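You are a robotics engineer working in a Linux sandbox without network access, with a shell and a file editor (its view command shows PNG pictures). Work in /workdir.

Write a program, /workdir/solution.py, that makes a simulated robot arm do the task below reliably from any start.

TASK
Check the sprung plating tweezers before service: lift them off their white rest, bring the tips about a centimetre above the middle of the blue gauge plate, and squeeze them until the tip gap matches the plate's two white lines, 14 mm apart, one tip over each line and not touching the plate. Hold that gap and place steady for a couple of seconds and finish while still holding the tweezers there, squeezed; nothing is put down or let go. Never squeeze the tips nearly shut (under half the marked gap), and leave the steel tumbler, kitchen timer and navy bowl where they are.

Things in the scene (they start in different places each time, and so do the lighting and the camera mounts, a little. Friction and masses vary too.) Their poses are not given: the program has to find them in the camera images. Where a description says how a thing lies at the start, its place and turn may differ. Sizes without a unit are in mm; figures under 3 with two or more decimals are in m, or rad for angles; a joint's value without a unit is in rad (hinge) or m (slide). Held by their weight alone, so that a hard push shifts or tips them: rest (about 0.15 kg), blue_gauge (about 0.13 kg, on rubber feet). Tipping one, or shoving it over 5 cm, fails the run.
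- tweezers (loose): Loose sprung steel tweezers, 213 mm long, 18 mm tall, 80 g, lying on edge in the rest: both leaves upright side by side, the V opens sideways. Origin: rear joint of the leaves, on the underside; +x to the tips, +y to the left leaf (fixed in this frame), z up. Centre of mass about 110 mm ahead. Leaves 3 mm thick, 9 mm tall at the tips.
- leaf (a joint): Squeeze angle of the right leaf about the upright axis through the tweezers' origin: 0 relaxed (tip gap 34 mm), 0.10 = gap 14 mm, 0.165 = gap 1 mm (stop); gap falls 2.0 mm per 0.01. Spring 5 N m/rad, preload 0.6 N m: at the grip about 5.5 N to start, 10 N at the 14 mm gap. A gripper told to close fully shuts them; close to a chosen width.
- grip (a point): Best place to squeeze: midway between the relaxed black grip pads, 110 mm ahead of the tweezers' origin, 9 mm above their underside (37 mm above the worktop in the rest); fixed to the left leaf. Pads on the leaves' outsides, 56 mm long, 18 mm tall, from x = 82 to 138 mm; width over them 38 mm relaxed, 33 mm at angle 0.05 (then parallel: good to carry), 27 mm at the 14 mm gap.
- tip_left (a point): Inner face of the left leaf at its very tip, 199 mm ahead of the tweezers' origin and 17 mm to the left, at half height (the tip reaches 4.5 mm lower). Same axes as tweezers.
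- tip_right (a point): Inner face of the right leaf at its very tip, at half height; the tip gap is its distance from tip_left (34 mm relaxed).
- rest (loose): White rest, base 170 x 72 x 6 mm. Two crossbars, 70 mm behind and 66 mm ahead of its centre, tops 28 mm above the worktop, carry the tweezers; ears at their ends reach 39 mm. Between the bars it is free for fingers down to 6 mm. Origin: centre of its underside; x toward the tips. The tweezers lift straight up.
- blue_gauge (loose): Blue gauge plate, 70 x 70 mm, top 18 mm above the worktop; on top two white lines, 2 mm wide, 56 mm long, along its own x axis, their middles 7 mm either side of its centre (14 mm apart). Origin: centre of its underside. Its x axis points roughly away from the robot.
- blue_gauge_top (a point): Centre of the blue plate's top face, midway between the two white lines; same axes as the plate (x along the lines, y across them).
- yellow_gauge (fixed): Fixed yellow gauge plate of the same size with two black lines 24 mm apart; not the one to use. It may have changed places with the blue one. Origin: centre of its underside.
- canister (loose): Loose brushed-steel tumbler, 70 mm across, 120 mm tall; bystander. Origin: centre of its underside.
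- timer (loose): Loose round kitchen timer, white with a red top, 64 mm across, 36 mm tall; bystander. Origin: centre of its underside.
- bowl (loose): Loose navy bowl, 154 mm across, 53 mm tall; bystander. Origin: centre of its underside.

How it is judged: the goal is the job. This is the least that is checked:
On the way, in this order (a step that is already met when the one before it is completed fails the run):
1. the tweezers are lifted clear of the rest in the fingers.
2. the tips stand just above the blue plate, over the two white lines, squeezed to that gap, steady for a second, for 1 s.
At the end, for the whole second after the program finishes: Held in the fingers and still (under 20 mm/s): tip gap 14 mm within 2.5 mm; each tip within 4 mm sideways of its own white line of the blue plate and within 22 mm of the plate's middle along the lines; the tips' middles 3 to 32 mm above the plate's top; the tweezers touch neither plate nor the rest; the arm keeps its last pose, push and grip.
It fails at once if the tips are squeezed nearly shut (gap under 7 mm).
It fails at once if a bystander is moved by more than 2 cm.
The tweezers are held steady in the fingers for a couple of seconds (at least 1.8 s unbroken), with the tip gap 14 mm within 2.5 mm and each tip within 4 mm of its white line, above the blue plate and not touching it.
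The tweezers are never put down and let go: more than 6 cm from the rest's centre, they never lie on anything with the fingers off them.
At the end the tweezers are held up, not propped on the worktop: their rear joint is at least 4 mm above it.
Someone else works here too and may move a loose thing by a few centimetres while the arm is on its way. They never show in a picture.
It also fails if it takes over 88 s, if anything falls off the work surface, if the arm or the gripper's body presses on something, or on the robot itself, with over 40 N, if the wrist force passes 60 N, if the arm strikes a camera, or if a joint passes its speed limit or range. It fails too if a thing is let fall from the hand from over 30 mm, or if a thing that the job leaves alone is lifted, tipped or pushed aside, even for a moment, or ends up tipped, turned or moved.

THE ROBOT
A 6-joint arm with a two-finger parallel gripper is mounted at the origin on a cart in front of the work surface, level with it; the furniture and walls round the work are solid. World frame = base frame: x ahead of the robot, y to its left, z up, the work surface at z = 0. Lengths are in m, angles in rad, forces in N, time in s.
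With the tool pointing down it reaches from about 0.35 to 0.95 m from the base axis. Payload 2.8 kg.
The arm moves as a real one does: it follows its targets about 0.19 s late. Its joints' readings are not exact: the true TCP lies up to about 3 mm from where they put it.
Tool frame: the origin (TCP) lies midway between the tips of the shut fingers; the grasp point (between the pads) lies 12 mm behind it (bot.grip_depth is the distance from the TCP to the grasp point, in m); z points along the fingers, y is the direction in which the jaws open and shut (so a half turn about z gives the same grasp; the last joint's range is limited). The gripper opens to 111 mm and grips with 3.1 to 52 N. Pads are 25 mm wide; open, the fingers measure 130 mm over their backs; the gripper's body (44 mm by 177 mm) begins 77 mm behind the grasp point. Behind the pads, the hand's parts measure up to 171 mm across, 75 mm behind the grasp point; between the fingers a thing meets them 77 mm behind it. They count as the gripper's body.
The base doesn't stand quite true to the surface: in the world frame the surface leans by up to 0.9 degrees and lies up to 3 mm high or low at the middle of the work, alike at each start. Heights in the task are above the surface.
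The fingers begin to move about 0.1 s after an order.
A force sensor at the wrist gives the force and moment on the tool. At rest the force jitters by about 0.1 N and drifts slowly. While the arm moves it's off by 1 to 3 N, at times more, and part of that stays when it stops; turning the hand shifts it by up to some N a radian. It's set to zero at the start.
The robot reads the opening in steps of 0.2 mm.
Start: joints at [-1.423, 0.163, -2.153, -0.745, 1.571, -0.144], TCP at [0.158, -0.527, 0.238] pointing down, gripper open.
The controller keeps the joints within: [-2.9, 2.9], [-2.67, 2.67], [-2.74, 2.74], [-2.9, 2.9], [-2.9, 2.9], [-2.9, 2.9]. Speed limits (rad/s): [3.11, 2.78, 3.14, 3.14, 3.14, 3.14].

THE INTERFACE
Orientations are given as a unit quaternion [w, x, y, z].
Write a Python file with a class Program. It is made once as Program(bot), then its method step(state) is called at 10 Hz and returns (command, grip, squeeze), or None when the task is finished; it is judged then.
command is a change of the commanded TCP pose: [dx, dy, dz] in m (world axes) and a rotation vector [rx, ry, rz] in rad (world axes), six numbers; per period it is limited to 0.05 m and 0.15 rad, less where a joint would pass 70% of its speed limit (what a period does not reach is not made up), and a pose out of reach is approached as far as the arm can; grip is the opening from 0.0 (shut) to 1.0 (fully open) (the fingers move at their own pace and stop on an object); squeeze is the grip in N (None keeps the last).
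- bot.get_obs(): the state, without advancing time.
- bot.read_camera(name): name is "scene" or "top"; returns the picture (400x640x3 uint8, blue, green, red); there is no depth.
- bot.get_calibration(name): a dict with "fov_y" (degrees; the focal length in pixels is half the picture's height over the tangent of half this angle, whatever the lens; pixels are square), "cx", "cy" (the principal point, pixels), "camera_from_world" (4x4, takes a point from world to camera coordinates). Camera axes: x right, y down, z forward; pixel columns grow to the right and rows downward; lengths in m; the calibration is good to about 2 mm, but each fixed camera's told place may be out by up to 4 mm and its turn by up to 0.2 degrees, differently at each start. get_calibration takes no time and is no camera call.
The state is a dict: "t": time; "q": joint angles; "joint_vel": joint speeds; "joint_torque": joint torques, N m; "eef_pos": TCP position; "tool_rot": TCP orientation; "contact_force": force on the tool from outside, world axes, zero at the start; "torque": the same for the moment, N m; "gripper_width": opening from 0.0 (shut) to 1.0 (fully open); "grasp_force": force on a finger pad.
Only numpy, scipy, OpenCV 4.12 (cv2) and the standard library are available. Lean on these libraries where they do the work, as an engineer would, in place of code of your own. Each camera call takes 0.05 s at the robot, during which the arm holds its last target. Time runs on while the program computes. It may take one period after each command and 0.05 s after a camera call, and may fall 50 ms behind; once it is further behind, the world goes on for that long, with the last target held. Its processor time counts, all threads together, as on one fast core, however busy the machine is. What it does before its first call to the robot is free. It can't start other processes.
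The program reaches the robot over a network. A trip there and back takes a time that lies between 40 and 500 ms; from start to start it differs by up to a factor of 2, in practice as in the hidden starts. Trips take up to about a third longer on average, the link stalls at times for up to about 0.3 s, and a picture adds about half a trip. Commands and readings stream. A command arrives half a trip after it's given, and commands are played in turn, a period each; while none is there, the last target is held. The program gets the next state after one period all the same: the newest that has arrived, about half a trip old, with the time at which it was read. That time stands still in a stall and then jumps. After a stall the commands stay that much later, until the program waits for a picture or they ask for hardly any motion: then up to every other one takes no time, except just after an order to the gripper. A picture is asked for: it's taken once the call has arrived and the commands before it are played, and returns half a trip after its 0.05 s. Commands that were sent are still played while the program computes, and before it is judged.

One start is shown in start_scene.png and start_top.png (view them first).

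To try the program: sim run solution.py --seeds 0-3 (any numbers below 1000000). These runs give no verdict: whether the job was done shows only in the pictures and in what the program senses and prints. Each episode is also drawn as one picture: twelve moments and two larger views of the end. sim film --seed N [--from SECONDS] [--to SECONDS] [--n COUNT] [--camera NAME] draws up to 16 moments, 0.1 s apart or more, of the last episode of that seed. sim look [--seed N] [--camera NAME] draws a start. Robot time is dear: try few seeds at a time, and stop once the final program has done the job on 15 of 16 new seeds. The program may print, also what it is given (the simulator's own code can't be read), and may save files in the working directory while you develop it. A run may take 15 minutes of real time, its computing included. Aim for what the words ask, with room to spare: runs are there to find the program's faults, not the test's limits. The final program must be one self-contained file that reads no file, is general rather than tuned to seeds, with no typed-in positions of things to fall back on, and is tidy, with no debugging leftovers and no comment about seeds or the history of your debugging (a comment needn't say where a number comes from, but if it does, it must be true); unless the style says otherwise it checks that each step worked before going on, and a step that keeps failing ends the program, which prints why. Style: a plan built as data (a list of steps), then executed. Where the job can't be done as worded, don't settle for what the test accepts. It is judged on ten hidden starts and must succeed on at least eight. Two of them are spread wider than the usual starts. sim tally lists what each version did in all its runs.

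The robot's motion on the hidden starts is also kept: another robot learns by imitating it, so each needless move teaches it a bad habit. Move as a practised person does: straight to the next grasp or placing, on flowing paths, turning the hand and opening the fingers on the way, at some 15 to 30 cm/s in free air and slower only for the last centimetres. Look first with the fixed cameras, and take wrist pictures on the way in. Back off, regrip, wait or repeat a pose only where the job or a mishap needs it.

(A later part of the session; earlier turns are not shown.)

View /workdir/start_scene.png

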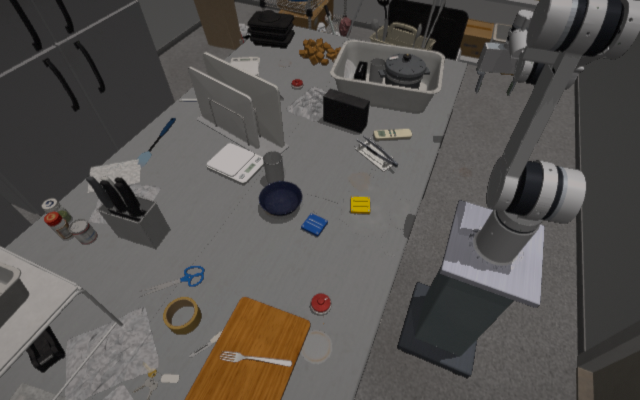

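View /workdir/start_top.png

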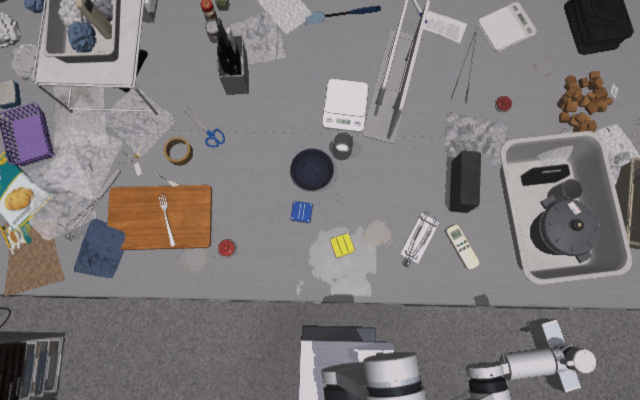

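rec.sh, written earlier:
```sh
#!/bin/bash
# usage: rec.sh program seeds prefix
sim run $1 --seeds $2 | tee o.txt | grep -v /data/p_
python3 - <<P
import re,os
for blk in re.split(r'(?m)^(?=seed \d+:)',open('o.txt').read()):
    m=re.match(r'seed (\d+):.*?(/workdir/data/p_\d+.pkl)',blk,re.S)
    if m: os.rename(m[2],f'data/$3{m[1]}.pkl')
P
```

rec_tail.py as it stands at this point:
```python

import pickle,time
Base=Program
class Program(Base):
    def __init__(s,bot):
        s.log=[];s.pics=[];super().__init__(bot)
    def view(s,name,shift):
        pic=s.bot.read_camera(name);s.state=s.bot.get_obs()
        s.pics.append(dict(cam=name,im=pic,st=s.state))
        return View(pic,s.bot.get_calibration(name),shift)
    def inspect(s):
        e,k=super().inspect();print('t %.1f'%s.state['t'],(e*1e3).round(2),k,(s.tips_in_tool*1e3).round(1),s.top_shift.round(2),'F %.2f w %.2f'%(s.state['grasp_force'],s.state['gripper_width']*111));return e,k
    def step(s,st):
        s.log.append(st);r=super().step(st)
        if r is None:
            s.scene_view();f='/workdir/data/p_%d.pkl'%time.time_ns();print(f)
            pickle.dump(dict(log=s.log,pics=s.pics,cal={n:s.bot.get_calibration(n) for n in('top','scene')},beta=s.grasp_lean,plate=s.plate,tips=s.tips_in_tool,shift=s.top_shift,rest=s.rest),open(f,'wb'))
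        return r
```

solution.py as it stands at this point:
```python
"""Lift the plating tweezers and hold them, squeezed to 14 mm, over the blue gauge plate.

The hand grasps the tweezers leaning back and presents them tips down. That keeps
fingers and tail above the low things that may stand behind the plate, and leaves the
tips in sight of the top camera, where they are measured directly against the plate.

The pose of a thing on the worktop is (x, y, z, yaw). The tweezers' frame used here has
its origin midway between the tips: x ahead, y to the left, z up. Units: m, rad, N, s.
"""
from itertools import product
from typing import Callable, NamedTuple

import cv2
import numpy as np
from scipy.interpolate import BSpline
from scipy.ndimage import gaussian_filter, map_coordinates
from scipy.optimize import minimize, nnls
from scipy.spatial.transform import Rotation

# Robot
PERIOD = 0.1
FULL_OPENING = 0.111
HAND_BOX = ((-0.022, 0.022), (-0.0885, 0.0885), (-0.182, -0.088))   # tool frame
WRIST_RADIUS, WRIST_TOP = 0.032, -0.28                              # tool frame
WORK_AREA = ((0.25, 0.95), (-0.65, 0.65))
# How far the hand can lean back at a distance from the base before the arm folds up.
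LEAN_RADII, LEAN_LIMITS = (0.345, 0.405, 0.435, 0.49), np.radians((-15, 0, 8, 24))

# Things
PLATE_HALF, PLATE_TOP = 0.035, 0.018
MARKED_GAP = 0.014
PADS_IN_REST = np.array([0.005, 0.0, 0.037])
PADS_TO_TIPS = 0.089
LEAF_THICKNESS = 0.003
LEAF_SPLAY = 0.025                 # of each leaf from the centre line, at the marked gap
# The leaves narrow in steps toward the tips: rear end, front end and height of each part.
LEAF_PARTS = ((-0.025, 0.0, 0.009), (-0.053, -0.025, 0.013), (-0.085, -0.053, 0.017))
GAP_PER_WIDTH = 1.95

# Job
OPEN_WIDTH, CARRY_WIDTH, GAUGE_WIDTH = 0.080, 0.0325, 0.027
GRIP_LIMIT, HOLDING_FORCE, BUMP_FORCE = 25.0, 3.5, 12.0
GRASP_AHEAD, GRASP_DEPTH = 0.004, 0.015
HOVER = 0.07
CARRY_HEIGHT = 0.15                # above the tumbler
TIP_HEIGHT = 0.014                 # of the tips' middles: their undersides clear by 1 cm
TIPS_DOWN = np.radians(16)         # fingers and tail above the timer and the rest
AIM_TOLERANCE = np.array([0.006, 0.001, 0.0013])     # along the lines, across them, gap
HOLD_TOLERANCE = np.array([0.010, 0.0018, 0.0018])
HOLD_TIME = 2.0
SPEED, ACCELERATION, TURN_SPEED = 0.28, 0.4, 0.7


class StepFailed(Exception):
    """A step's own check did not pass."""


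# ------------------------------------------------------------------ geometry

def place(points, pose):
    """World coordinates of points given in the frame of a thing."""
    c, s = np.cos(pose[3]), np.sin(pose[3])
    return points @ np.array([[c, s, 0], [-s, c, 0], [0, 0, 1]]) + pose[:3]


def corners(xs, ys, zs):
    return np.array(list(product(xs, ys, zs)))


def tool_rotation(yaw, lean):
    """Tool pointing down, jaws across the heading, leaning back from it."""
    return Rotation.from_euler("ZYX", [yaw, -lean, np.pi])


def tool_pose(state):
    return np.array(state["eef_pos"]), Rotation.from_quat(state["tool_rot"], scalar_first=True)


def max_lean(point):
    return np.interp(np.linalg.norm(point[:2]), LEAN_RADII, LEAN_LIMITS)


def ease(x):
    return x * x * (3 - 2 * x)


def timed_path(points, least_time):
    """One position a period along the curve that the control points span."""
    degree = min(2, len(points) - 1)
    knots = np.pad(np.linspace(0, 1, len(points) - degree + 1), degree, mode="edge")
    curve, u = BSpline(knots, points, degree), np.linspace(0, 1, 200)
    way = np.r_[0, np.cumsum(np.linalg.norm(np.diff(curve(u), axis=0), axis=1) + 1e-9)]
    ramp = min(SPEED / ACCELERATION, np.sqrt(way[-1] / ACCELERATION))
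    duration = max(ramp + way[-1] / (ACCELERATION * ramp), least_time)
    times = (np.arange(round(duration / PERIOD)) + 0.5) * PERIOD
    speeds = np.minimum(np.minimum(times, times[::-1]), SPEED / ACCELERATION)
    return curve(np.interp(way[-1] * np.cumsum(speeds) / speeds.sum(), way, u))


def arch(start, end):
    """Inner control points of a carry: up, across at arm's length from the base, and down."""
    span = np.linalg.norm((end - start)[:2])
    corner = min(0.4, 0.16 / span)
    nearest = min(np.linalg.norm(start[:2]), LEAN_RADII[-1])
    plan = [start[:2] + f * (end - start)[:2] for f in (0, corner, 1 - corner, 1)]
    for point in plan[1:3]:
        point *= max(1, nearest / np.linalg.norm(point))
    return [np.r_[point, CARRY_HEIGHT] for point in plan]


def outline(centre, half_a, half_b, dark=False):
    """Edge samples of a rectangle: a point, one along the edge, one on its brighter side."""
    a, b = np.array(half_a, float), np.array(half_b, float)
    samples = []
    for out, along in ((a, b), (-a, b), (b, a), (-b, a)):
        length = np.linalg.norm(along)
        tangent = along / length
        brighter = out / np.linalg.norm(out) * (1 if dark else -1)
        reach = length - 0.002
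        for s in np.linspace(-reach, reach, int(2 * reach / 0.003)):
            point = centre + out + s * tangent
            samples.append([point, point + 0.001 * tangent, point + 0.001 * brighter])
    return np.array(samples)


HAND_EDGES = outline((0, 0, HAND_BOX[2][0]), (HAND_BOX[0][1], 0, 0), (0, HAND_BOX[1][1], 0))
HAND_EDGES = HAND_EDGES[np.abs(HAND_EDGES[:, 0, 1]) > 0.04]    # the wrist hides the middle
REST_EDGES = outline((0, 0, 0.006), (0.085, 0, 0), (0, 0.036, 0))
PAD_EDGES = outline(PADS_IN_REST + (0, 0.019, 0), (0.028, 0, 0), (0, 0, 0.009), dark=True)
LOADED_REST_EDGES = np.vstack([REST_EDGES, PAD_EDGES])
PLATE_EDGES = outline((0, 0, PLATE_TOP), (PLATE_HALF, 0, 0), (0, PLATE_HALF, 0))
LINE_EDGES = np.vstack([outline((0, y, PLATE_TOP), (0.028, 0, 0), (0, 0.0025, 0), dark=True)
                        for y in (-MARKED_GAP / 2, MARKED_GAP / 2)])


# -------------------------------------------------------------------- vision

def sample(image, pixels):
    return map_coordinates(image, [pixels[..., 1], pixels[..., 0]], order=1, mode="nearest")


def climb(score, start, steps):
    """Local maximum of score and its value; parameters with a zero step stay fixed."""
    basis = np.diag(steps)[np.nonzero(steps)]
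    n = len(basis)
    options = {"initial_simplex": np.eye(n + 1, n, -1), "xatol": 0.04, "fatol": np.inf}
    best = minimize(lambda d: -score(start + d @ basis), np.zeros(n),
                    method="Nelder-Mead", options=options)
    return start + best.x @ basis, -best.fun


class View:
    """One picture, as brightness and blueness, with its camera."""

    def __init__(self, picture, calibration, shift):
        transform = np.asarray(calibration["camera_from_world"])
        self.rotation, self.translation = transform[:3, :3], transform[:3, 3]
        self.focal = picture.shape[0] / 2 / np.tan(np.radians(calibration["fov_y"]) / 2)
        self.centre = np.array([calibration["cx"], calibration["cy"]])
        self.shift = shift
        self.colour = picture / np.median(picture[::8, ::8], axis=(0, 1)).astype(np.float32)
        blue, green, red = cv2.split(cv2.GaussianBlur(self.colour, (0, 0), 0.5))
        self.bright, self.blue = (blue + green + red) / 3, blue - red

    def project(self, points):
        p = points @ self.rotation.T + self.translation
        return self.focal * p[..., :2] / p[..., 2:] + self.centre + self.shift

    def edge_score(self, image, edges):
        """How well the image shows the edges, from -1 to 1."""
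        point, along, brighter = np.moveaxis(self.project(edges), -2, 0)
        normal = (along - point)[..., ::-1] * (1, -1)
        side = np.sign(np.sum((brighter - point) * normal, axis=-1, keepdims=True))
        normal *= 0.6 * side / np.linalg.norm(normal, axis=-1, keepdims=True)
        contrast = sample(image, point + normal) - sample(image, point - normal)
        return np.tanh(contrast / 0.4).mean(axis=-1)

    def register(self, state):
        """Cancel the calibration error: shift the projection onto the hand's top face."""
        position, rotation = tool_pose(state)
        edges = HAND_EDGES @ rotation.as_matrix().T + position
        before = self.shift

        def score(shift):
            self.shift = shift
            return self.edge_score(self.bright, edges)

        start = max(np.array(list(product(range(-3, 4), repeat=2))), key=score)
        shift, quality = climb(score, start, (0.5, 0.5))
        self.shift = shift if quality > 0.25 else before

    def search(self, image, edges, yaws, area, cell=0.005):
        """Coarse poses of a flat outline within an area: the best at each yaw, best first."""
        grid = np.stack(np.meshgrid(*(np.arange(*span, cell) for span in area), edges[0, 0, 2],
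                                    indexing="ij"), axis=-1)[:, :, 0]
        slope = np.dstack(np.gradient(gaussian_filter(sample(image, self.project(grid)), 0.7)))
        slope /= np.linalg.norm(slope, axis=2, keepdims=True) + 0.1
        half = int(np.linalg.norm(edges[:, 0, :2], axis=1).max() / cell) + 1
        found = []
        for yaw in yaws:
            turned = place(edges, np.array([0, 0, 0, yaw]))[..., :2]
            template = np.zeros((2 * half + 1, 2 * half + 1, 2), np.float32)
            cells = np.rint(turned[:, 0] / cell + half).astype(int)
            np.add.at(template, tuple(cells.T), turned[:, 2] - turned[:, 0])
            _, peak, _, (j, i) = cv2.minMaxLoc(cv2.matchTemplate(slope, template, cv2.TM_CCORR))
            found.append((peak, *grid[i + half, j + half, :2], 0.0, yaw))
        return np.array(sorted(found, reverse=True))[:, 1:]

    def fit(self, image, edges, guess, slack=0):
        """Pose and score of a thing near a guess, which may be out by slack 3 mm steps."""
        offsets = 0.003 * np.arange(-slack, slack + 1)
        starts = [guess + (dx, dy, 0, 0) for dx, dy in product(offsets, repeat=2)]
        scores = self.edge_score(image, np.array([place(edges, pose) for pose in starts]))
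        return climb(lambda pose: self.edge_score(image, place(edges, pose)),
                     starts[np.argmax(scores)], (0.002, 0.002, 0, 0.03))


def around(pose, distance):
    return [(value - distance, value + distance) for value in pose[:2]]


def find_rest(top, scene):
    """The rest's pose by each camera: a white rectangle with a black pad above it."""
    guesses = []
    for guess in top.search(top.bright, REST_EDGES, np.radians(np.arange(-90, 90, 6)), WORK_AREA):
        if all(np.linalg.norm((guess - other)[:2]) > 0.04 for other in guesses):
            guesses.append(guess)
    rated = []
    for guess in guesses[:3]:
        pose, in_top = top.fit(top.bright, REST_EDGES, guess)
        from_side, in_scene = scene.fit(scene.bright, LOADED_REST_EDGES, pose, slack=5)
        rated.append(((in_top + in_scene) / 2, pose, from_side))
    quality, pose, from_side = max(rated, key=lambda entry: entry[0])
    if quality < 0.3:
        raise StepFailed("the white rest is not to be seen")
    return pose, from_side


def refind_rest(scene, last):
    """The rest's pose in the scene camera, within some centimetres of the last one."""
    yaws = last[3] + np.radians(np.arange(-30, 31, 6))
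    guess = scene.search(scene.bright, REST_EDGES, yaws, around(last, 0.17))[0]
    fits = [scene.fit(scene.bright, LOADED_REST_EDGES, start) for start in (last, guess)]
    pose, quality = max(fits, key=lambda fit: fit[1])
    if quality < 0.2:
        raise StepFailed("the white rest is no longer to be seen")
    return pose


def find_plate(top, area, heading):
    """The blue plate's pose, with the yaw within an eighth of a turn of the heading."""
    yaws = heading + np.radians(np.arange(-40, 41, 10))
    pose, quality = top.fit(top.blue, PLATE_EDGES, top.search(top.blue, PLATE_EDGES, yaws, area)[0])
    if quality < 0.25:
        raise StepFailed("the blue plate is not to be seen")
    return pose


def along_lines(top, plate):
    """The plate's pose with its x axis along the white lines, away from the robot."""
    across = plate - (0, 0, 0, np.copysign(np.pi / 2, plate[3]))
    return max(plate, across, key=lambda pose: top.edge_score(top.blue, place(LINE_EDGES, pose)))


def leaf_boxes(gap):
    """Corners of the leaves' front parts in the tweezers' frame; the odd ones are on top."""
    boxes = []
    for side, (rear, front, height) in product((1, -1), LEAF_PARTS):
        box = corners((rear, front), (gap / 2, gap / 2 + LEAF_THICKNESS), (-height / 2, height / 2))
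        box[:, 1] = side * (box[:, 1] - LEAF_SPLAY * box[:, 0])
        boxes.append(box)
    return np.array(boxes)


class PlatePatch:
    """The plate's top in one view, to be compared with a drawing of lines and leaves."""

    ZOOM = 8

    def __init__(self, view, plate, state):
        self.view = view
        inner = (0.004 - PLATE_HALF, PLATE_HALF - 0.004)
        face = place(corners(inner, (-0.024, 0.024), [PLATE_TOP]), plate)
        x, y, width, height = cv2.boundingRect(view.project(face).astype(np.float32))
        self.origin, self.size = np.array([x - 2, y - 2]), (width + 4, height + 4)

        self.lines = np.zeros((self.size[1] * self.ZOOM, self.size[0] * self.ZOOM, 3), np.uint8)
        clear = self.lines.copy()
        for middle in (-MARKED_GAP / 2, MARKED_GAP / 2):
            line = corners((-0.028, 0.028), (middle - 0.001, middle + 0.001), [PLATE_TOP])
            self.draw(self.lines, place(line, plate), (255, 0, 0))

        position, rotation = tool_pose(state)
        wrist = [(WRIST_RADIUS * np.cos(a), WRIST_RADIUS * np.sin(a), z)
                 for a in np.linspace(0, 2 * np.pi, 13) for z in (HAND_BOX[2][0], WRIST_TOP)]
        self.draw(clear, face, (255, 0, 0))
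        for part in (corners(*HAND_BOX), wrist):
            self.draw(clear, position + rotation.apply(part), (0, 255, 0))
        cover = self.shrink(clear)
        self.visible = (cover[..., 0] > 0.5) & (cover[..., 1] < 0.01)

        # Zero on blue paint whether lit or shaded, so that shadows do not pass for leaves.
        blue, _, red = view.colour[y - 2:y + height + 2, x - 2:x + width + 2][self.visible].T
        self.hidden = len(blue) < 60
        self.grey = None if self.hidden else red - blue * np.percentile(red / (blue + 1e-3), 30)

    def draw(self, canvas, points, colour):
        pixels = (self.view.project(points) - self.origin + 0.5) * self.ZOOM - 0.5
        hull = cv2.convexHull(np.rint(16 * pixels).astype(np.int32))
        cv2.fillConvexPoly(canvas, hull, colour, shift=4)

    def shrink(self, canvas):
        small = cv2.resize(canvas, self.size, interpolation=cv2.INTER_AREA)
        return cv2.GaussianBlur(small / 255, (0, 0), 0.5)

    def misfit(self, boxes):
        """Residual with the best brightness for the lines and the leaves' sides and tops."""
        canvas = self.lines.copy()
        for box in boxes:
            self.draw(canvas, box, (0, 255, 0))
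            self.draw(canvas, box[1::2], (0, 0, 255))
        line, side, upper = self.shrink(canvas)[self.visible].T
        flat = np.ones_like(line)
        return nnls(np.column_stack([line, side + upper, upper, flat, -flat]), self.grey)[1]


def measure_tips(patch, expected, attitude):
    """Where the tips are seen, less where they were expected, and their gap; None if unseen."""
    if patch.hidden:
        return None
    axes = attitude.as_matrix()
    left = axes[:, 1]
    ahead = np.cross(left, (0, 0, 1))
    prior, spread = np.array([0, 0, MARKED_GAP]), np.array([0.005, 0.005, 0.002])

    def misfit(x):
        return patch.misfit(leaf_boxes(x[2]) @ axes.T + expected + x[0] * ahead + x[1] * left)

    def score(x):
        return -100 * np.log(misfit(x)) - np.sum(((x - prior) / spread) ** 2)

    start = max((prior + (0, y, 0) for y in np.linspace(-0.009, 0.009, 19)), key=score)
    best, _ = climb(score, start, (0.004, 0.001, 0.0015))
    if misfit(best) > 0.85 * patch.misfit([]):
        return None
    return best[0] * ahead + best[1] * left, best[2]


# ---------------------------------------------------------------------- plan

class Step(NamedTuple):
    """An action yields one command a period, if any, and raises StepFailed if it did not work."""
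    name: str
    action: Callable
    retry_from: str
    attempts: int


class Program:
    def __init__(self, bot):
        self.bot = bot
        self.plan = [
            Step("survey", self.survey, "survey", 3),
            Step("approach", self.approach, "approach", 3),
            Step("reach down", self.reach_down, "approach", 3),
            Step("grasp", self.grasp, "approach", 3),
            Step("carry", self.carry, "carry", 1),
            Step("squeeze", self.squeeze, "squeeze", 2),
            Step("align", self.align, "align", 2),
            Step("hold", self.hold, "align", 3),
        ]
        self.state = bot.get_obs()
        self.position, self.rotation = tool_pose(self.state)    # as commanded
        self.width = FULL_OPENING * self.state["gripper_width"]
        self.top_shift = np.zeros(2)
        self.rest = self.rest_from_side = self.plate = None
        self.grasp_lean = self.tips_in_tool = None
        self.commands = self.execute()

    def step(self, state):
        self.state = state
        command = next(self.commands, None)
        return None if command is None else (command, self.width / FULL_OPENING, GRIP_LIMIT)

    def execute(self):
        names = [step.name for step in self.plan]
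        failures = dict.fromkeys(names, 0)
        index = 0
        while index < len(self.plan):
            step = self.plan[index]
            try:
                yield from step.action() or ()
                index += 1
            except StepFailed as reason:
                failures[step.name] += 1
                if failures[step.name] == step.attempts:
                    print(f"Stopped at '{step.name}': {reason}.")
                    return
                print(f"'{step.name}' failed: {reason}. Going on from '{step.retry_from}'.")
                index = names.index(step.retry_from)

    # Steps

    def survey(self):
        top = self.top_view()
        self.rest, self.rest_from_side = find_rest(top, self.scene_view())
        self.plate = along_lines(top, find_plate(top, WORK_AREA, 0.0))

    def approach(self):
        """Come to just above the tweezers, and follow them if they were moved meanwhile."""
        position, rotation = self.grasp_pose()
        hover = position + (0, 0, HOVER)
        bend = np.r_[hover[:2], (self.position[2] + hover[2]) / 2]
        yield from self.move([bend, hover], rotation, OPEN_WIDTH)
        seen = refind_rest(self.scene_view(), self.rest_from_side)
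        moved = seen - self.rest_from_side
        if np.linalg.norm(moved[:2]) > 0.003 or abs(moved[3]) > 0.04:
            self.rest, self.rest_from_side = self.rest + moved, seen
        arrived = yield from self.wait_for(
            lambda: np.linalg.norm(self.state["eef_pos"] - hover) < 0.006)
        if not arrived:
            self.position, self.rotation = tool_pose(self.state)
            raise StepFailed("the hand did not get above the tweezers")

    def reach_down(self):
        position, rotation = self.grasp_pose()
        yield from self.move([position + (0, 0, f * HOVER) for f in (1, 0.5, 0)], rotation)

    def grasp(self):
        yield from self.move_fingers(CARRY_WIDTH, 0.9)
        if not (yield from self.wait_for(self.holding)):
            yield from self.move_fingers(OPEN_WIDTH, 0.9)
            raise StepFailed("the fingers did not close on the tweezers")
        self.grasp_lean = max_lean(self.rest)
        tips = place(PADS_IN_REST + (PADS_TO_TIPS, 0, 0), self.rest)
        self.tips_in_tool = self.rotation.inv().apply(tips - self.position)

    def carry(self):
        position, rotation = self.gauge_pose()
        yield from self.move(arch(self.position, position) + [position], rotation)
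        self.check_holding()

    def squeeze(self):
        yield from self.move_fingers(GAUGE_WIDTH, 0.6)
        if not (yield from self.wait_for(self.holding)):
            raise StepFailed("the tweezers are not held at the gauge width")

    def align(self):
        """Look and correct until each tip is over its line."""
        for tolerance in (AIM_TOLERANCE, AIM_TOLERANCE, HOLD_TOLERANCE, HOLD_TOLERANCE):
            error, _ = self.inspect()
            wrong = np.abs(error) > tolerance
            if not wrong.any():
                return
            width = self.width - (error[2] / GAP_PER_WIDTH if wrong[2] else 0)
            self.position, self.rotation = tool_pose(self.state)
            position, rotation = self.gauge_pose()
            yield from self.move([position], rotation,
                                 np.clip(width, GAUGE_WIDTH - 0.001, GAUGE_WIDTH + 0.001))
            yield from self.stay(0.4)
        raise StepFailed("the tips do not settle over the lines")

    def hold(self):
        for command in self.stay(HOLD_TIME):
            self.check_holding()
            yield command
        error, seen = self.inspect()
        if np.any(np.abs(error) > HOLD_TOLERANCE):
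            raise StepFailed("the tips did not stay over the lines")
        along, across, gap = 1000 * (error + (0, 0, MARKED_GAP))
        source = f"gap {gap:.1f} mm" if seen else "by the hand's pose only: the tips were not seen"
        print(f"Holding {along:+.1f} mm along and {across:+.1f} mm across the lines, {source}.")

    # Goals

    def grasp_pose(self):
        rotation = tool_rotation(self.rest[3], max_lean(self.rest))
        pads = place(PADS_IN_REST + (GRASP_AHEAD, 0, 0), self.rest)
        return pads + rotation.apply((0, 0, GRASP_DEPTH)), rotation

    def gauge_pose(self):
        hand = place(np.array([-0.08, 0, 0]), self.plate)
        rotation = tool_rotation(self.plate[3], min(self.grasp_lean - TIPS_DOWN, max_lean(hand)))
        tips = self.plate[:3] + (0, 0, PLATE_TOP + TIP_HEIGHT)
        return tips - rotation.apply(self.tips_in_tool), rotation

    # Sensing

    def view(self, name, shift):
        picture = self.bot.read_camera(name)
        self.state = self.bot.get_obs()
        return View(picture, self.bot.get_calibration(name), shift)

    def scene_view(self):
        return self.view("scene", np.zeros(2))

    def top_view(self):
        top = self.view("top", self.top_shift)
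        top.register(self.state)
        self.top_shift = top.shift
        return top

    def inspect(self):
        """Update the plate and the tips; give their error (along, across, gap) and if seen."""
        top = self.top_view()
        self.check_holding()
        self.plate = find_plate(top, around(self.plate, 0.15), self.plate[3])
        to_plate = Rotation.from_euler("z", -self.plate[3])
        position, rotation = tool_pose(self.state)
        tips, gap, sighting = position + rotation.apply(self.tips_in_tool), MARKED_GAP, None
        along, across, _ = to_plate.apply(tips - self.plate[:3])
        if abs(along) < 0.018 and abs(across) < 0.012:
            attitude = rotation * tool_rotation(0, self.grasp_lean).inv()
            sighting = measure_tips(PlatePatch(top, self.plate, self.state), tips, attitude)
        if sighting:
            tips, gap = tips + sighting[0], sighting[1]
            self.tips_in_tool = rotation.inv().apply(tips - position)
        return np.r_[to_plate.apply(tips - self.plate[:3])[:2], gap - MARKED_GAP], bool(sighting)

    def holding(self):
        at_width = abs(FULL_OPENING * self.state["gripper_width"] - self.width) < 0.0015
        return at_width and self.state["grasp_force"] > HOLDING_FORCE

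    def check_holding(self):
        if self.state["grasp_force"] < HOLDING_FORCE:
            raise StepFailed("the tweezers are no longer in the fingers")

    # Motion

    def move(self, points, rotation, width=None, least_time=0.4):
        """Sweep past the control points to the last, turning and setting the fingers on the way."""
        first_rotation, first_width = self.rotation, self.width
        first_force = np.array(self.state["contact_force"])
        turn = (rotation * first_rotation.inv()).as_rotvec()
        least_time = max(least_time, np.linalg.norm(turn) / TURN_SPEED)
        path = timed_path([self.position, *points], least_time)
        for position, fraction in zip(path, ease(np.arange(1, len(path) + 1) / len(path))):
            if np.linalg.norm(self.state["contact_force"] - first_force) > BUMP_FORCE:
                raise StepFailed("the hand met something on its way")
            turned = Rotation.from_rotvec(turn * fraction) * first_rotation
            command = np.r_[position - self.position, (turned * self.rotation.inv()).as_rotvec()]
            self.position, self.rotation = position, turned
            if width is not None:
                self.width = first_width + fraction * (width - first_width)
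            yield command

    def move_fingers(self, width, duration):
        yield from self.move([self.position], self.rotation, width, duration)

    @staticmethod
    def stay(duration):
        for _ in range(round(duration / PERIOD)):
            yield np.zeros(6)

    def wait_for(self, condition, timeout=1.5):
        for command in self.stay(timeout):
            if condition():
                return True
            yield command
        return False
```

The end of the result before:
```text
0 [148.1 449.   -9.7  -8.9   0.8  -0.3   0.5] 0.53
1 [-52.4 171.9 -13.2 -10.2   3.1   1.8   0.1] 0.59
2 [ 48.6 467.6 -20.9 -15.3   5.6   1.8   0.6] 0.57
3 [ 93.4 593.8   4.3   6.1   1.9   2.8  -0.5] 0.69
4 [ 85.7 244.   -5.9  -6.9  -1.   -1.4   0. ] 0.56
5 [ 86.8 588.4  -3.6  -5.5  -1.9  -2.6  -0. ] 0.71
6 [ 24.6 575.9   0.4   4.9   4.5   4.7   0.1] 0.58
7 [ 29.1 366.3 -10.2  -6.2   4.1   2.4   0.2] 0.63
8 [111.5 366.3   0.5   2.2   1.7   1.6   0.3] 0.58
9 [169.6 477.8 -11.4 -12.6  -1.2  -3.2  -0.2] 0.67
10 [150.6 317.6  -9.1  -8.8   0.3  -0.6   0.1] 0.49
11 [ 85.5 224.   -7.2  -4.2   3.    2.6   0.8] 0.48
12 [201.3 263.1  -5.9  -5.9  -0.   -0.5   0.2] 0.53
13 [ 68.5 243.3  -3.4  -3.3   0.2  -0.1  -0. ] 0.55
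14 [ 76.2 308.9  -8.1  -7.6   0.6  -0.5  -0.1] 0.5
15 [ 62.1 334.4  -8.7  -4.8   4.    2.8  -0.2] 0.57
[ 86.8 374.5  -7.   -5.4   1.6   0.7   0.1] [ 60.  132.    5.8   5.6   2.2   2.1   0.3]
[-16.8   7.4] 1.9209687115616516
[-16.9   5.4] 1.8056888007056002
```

```bash
cd /workdir; cat > t4.py <<'E'
from solution import *;import pickle,sys
np.set_printoptions(suppress=True,precision=1,linewidth=200);rows=[]
for f in('e6','e1','e2'):
    d=pickle.load(open(f'data/{f}.pkl','rb'));T=[]
    for p in d['pics'][2:5]:
        st=p['st'];top,sc=[View(p[n],d['cal'][n],np.zeros(2)) for n in('top','scene')];top.register(st);sc.register(st);pl=find_plate(top,WORK_AREA,0)
        pos,R=tool_pose(st);att=R*tool_rotation(0,d['beta']).inv();A=att.as_matrix();tips=pos-R.apply([0,0,.013])+att.apply([.084,0,0])
        a,b=np.meshgrid(np.arange(-.235,.02,.0004),-np.arange(-.04,.04,.0004));im=cv2.remap(p['scene'],sc.project(np.stack([a,0*a,b],-1)@A.T+tips).astype(np.float32),None,cv2.INTER_CUBIC)
        im=cv2.convertScaleAbs(im,alpha=1.6);im[100,::4]=0,0,255;T.append(im)
        p2,q=sc.fit(sc.blue,np.vstack([PLATE_EDGES,LINE_EDGES[LINE_EDGES[:,0,0]>0]]),pl,5);up=[0,0,.018];print(f,p['name'],'plate disparity',(p2-pl)[:2]*1e3,'q %.2f'%q,end=' ')
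        sc.shift=sc.shift+sc.project(p2[:3]+up)-sc.project(pl[:3]+up);Rp=Rotation.from_euler('z',pl[3])
        P=[PlatePatch(v,pl,st) for v in(top,sc)];x=np.r_[Rp.inv().apply(tips-pl[:3]-up),.024 if p['name']=='low' else .014];x0=x
        B=lambda x:leaf_boxes(x[3])@A.T+pl[:3]+up+Rp.apply(x[:3])
        if not P[1].hidden:
            s=lambda x:-sum(np.log(p.misfit(B(x))) for p in P)
            x,_=climb(s,max((x+[0,y,z,0] for z in np.linspace(-.012,.012,13) for y in(-.002,0,.002)),key=s),[.003,.001,.002,.001]);print((x-x0)*1e3,end='')
        print()
    rows.append(np.vstack(T))
cv2.imwrite('z.png',np.hstack(rows))
E
python3 t4.py
```

View /workdir/z.png

```text
e6 low plate disparity [-0.8  0.4] q 0.61 [-0.9  2.7 -4.3 -1. ]
e6 sq plate disparity [-0.6  1. ] q 0.61 [-0.2  2.3 -2.9  1. ]
e6 end plate disparity [-0.6  0.8] q 0.61 [-0.3  2.6 -2.5  0.7]
e1 low plate disparity [2.8 7. ] q 0.56 [ 2.1  0.  -5.6 -1. ]
e1 sq plate disparity [2.4 6.6] q 0.57 [ 2.3  0.2 -3.6  0.5]
e1 end plate disparity [2.6 6.7] q 0.57 [ 1.9  0.3 -4.   0.5]
e2 low plate disparity [ 0.2 -2.5] q 0.42 [ 0.8  1.9 -8.7  0. ]
e2 sq plate disparity [1.4 1.2] q 0.26 
e2 end plate disparity [1.4 1.2] q 0.26
```

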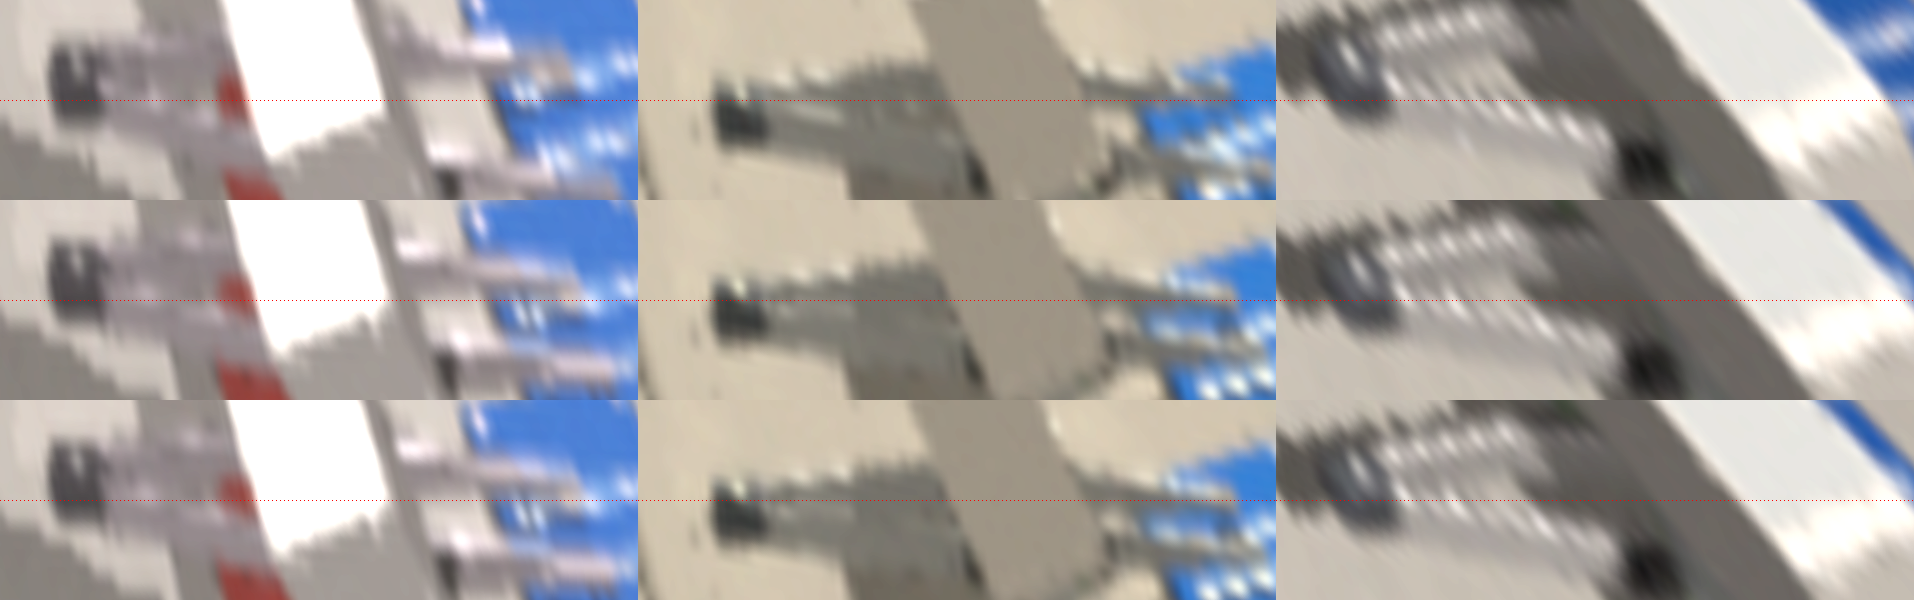

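```bash
cd /workdir; python3 - <<'E'
s=open('solution.py').read()
def rep(a,b):
    global s
    assert s.count(a)==1,a
    s=s.replace(a,b)
def between(a,b,new):
    global s
    i=s.index(a);j=s.index(b,i);s=s[:i]+new+s[j:]
rep("tips in sight of the top camera, where they are measured directly against the plate.","tips in sight of the cameras, which measure them directly against the plate.")
rep("0.435, 0.49), np.radians((-15, 0, 8, 24))","0.435, 0.495), np.radians((-15, 0, 8, 25))")
rep("PADS_TO_TIPS = 0.089\n","TIPS_IN_REST = np.array([0.094, 0.0, 0.034])\nDROOP_IN_REST = 0.02               # the front crossbar carries a narrower part of the leaves\n")
rep("GAP_PER_WIDTH = 1.95\n","GAP_PER_WIDTH = 1.95\nFINGERS_AT_PLATE = np.array([-0.08, 0.0, 0.0])\n")
rep("0.004, 0.015\n","0.003, 0.015\n")
between("TIP_HEIGHT =","HOLD_TIME",'''TIPS_AT_PLATE = np.array([0.0, 0.0, PLATE_TOP + 0.015])      # their undersides clear by 1 cm
TIPS_DOWN, TIPS_DOWN_STEEP = np.radians((10, 18))            # steep: over the timer or the rest
AIM_TOLERANCE = np.array([0.006, 0.0012, 0.004, 0.0013])     # along, across, height, gap
HOLD_TOLERANCE = np.array([0.010, 0.002, 0.007, 0.0018])
''')
rep("HOLD_TIME = 2.0","HOLD_TIME = 1.8")
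rep("quality > 0.25 else before","quality > 0.35 else before")
rep('''def leaf_boxes(''','''def crowded(top, plate, rest):
    """Whether the red timer or the rest stands near where the fingers will be."""
    fingers = place(FINGERS_AT_PLATE, plate)
    span = np.linspace(-0.11, 0.11, 45)
    pixels = top.project(fingers + corners(span, span, [0.036]))
    red = sample(top.colour[..., 2], pixels) > 2.2 * sample(top.colour[..., 1], pixels)
    to_rest = np.linalg.norm(place(REST_EDGES[:, 0], rest) - fingers, axis=1)
    return red.sum() > 10 or to_rest.min() < 0.1


def leaf_boxes(''')
between("def measure_tips","\n\n# ------------------",'''def measure_tips(patches, expected, attitude):
    """Where the tips are and their gap, or None if unseen. Their height takes two views."""
    if any(patch.hidden for patch in patches):
        return None
    axes = attitude.as_matrix()
    left, up = axes[:, 1], (0, 0, 1)
    directions = np.array([np.cross(left, up), left, up])
    prior, spread = np.array([0, 0, 0, MARKED_GAP]), np.array([0.005, 0.005, 0.003, 0.002])

    def misfits(x):
        boxes = leaf_boxes(x[3]) @ axes.T + expected + x[:3] @ directions
        return np.array([patch.misfit(boxes) for patch in patches])

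    def score(x):
        return -100 * np.log(misfits(x)).sum() - np.sum(((x - prior) / spread) ** 2)

    rise = 0.002 if len(patches) > 1 else 0
    start = max((prior + (0, y, 0, 0) for y in np.linspace(-0.011, 0.011, 23)), key=score)
    start = max((start + (0, 0, k * rise, 0) for k in range(-5, 3)), key=score)
    best, _ = climb(score, start, (0.004, 0.001, rise, 0.0015))
    if np.any(misfits(best) > [0.85 * patch.misfit([]) for patch in patches]):
        return None
    return expected + best[:3] @ directions, best[3]
''')
rep('''        self.grasp_lean = self.tips_in_tool = None
''','''        self.first_look = self.tips_down = self.grasp_lean = self.tips_in_tool = None
''')
between("        top = self.top_view()\n        self.rest,","\n    def approach",'''        top, scene = self.top_view(), self.scene_view()
        self.rest, self.rest_from_side = find_rest(top, scene)
        self.plate = along_lines(top, find_plate(top, WORK_AREA, 0.0))
        self.tips_down = TIPS_DOWN_STEEP if crowded(top, self.plate, self.rest) else TIPS_DOWN
        self.first_look = top, scene, self.plate
''')
rep("place(PADS_IN_REST + (PADS_TO_TIPS, 0, 0), self.rest)","place(TIPS_IN_REST, self.rest)")
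rep('''        for tolerance in (AIM''','''        seen = False
        for tolerance in (AIM''')
rep("error, _ = self.inspect()","error, seen = self.inspect(with_height=not seen)")
rep("error[2] / GAP_PER_WIDTH if wrong[2]","error[3] / GAP_PER_WIDTH if wrong[3]")
rep("error, seen = self.inspect()\n","error, seen = self.inspect(with_height=True)\n")
between("        along, across, gap = 1000","\n    # Goals",'''        along, across, up, gap = 1000 * (error + (0, 0, 0, MARKED_GAP))
        source = ("the hand's pose only", "the top camera only", "both cameras")[seen]
        print(f"Holding. By {source}: gap {gap:.1f} mm, off the aim by {along:+.1f} mm along, "
              f"{across:+.1f} mm across, {up:+.1f} mm up.")
''')
between("        hand = place(np.array([-0.08","\n    # Sensing",'''        lean = min(self.grasp_lean - self.tips_down, max_lean(place(FINGERS_AT_PLATE, self.plate)))
        rotation = tool_rotation(self.plate[3], lean)
        return place(TIPS_AT_PLATE, self.plate) - rotation.apply(self.tips_in_tool), rotation
''')
between("    def inspect(self):","\n    def holding",'''    def side_patch(self):
        """The plate in a new scene picture, tied to the top camera by the first, clear, look."""
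        top, scene, plate = self.first_look
        top.shift = self.top_shift
        plate, _ = top.fit(top.blue, PLATE_EDGES, plate, slack=3)
        from_side, quality = scene.fit(scene.blue, LINED_PLATE_EDGES, plate, slack=5)
        if quality < 0.35:
            return None
        found, told = (scene.project(pose[:3] + (0, 0, PLATE_TOP)) for pose in (from_side, plate))
        return PlatePatch(self.view("scene", found - told), self.plate, self.state)

    def inspect(self, with_height):
        """Update the plate's pose and the tips' place in the hand.

        Gives the tips' error (along, across, height, gap) and how many cameras saw them.
        """
        top = self.top_view()
        self.check_holding()
        self.plate = find_plate(top, around(self.plate, 0.15), self.plate[3])
        aim, to_plate = place(TIPS_AT_PLATE, self.plate), Rotation.from_euler("z", -self.plate[3])
        position, rotation = tool_pose(self.state)
        attitude = rotation * tool_rotation(0, self.grasp_lean + DROOP_IN_REST).inv()
        tips, gap = position + rotation.apply(self.tips_in_tool), MARKED_GAP

        patches = []
        along, across, _ = to_plate.apply(tips - aim)
        if abs(along) < 0.018 and abs(across) < 0.012:
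            patches.append(PlatePatch(top, self.plate, self.state))
            if with_height and (side := self.side_patch()):
                patches.append(side)
        while patches:
            if sighting := measure_tips(patches, tips, attitude):
                tips, gap = sighting
                self.tips_in_tool = rotation.inv().apply(tips - position)
                break
            patches.pop()
        return np.r_[to_plate.apply(tips - aim), gap - MARKED_GAP], len(patches)
''')
rep('''MARKED_GAP / 2)])

''','''MARKED_GAP / 2)])
LINED_PLATE_EDGES = np.vstack([PLATE_EDGES, LINE_EDGES])

''')
s=s.replace("        seen = False\n","        cameras = 0\n").replace("error, seen = self.inspect(with_height=not seen)","error, cameras = self.inspect(with_height=cameras == 0)").replace("error, seen = self.inspect","error, cameras = self.inspect").replace(")[seen]",")[cameras]")
open('solution.py','w').write(s)
t=open('rec_tail.py').read().replace("inspect(s)","inspect(s,with_height)").replace("super().inspect()","super().inspect(with_height)").replace("beta=s.grasp_lean","beta=s.grasp_lean+.02").replace("s.top_shift.round(2),","s.top_shift.round(2),np.degrees([s.grasp_lean,s.tips_down]).round(),")
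open('rec_tail.py','w').write(t)
E
python3 - <<'E'
import sys;sys.path.insert(0,'/workdir')
from solution import *;import pickle
for i in range(16):
    d=pickle.load(open(f'/workdir/data/s{i}.pkl','rb'));top,sc=[View(d['im'][n][0],d['cal'][n],np.zeros(2)) for n in('top','scene')]
    r,_=find_rest(top,sc);p=find_plate(top,WORK_AREA,0)
    G=corners(np.arange(.3,.8,.005),np.arange(-.3,.6,.005),[.036]);px=top.project(G);q=sample(top.colour[...,2],px)/sample(top.colour[...,1],px);t=np.median(G[q>2.2],0)
    near=np.linalg.norm(G-t,axis=1)<.04
    print(i,crowded(top,p,r),t.round(2),'d %.2f'%np.linalg.norm((t-place(FINGERS_AT_PLATE,p))[:2]),(q[near]>2.2).sum(),(q[~near]>2.2).sum(),np.sort(q[near])[-50].round(2))
E
cat solution.py rec_tail.py > rec.py; ./rec.sh rec.py 8 r; ./rec.sh rec.py 11-12 r;  ./rec.sh rec.py 1-2 r; python3 chk.py r8 r11 r12 r1 r2
```

View /workdir/z.png

```text
0 False [0.44 0.39 0.04] d 0.22 79 0 2.64
1 False [0.38 0.44 0.04] d 0.35 78 0 2.68
2 False [0.41 0.44 0.04] d 0.17 82 0 2.7
3 True [0.48 0.41 0.04] d 0.08 78 0 2.61
4 False [0.45 0.39 0.04] d 0.39 84 0 2.73
5 True [0.41 0.41 0.04] d 0.09 82 0 2.77
6 True [0.4  0.36 0.04] d 0.04 73 0 2.38
7 False [0.38 0.43 0.04] d 0.28 80 0 2.78
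8 True [0.4  0.39 0.04] d 0.13 80 0 2.73
9 False [0.41 0.46 0.04] d 0.24 82 0 2.75
10 False [0.4  0.38 0.04] d 0.33 62 0 2.25
11 False [0.37 0.39 0.04] d 0.41 80 0 2.68
12 False [0.41 0.43 0.04] d 0.37 81 0 2.73
13 False [0.43 0.41 0.04] d 0.43 69 0 2.32
14 False [0.44 0.41 0.04] d 0.28 83 0 2.65
15 False [0.41 0.4  0.04] d 0.33 65 0 2.28
seed 8: ran (16.55 s, 0.34 s of it while the program computed)
  peaks (forces smoothed over 0.04 s; joint_speed as a share of its limit): {'wrist_N': 1.7, 'joint_speed': 0.39}; upsets: ['blue_gauge was moved 16 mm at 8.6 s']
  printed:
    t 10.8 [ -9.45 -10.3    0.85   0.03] 1 [78.1 -1.6 17.1] [-0.36  0.1 ] [20. 18.] F 10.18 w 27.19
    t 12.1 [-0.68  0.1  -0.02  0.1 ] 1 [77.3 -1.5 17.1] [-0.4  -0.05] [20. 18.] F 10.18 w 27.19
    t 14.7 [-0.17  0.35 -0.14  0.19] 1 [78.  -1.5 17.1] [-0.39 -0.06] [20. 18.] F 10.18 w 27.19
    Holding. By the top camera only: gap 14.2 mm, off the aim by -0.2 mm along, +0.4 mm across, -0.1 mm up.
seed 8 drawn, picture: /workdir/pics/film_25_8.png
1 run
seed 11: ran (16.29 s, 0.49 s of it while the program computed)
  peaks (forces smoothed over 0.04 s; joint_speed as a share of its limit): {'wrist_N': 1.36, 'joint_speed': 0.3}
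  printed:
    t 10.4 [-0.09  4.99  0.63 -0.14] 2 [75.4 -3.1 23.9] [-0.17  1.09] [25. 10.] F 10.20 w 27.19
    t 11.7 [ 0.64 -0.3   0.62 -0.58] 1 [76.6 -1.5 24.2] [-0.54  1.31] [25. 10.] F 10.20 w 27.19
    t 14.3 [ 2.03 -0.63 -1.92 -0.69] 2 [77.9 -2.9 25.7] [0.02 1.23] [25. 10.] F 10.19 w 27.19
    Holding. By both cameras: gap 13.3 mm, off the aim by +2.0 mm along, -0.6 mm across, -1.9 mm up.
seed 12: ran (15.68 s, 0.45 s of it while the program computed)
  peaks (forces smoothed over 0.04 s; joint_speed as a share of its limit): {'wrist_N': 1.4, 'joint_speed': 0.37}
  printed:
    t 10.8 [ 0.69 -0.69  0.76 -0.22] 2 [76.   0.9 24. ] [-1.35 -0.43] [25. 10.] F 10.10 w 27.19
    t 13.7 [ 2.79 -0.92  2.02 -1.31] 2 [78.4 -0.9 23.2] [-1.14 -0.39] [25. 10.] F 10.10 w 27.19
    Holding. By both cameras: gap 12.7 mm, off the aim by +2.8 mm along, -0.9 mm across, +2.0 mm up.
seed 11 drawn, picture: /workdir/pics/film_27_11.png
seed 12 drawn, picture: /workdir/pics/film_27_12.png
2 run
seed 1: ran (17.52 s, 0.42 s of it while the program computed)
  peaks (forces smoothed over 0.04 s; joint_speed as a share of its limit): {'wrist_N': 1.63, 'joint_speed': 0.38}
  printed:
    t 11.1 [ 2.47 -1.27 -4.35 -0.11] 2 [78.   0.8 29.5] [-2.18  0.33] [25. 10.] F 10.43 w 27.19
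    t 12.5 [-0.13  1.03 -0.08  0.23] 1 [78.4 -0.2 29.5] [-2.19  0.49] [25. 10.] F 10.43 w 27.19
    t 15.4 [-1.79  1.13  2.93  0.22] 2 [77.2 -0.4 26.8] [-2.15  0.52] [25. 10.] F 10.43 w 27.19
    Holding. By both cameras: gap 14.2 mm, off the aim by -1.8 mm along, +1.1 mm across, +2.9 mm up.
seed 2: ran (17.77 s, 0.43 s of it while the program computed)
  peaks (forces smoothed over 0.04 s; joint_speed as a share of its limit): {'wrist_N': 1.35, 'joint_speed': 0.28}; upsets: ['blue_gauge was moved 19 mm at 9.0 s']
  printed:
    t 11.0 [-19.66   5.85   0.76   0.  ] 0 [76.7  0.  24.1] [-1.12 -1.42] [25. 10.] F 10.54 w 27.19
    t 12.9 [ 2.33  1.06 -1.89  0.03] 2 [78.6 -0.6 26.6] [-1.19 -1.46] [25. 10.] F 10.54 w 27.19
    t 15.8 [ 2.75  0.82 -2.85  0.15] 2 [78.9 -0.7 27.6] [-1.14 -1.38] [25. 10.] F 10.54 w 27.19
    Holding. By both cameras: gap 14.2 mm, off the aim by +2.7 mm along, +0.8 mm across, -2.9 mm up.
seed 1 drawn, picture: /workdir/pics/film_29_1.png
seed 2 drawn, picture: /workdir/pics/film_29_2.png
2 run
r8 hidden
r11 plate q 0.47 along,across,height,gap [ 1.9 -0.3 15.  13.9] ['0.98', '0.43']
r12 plate q 0.54 along,across,height,gap [ 3.2 -0.9 17.6 14.6] ['1.00', '0.56']
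r1 plate q 0.57 along,across,height,gap [-1.2  1.2 18.1 14.8] ['1.00', '0.66']
r2 plate q 0.41 along,across,height,gap [ 1.3  1.1 13.  14.4] ['1.00', '0.45']
```

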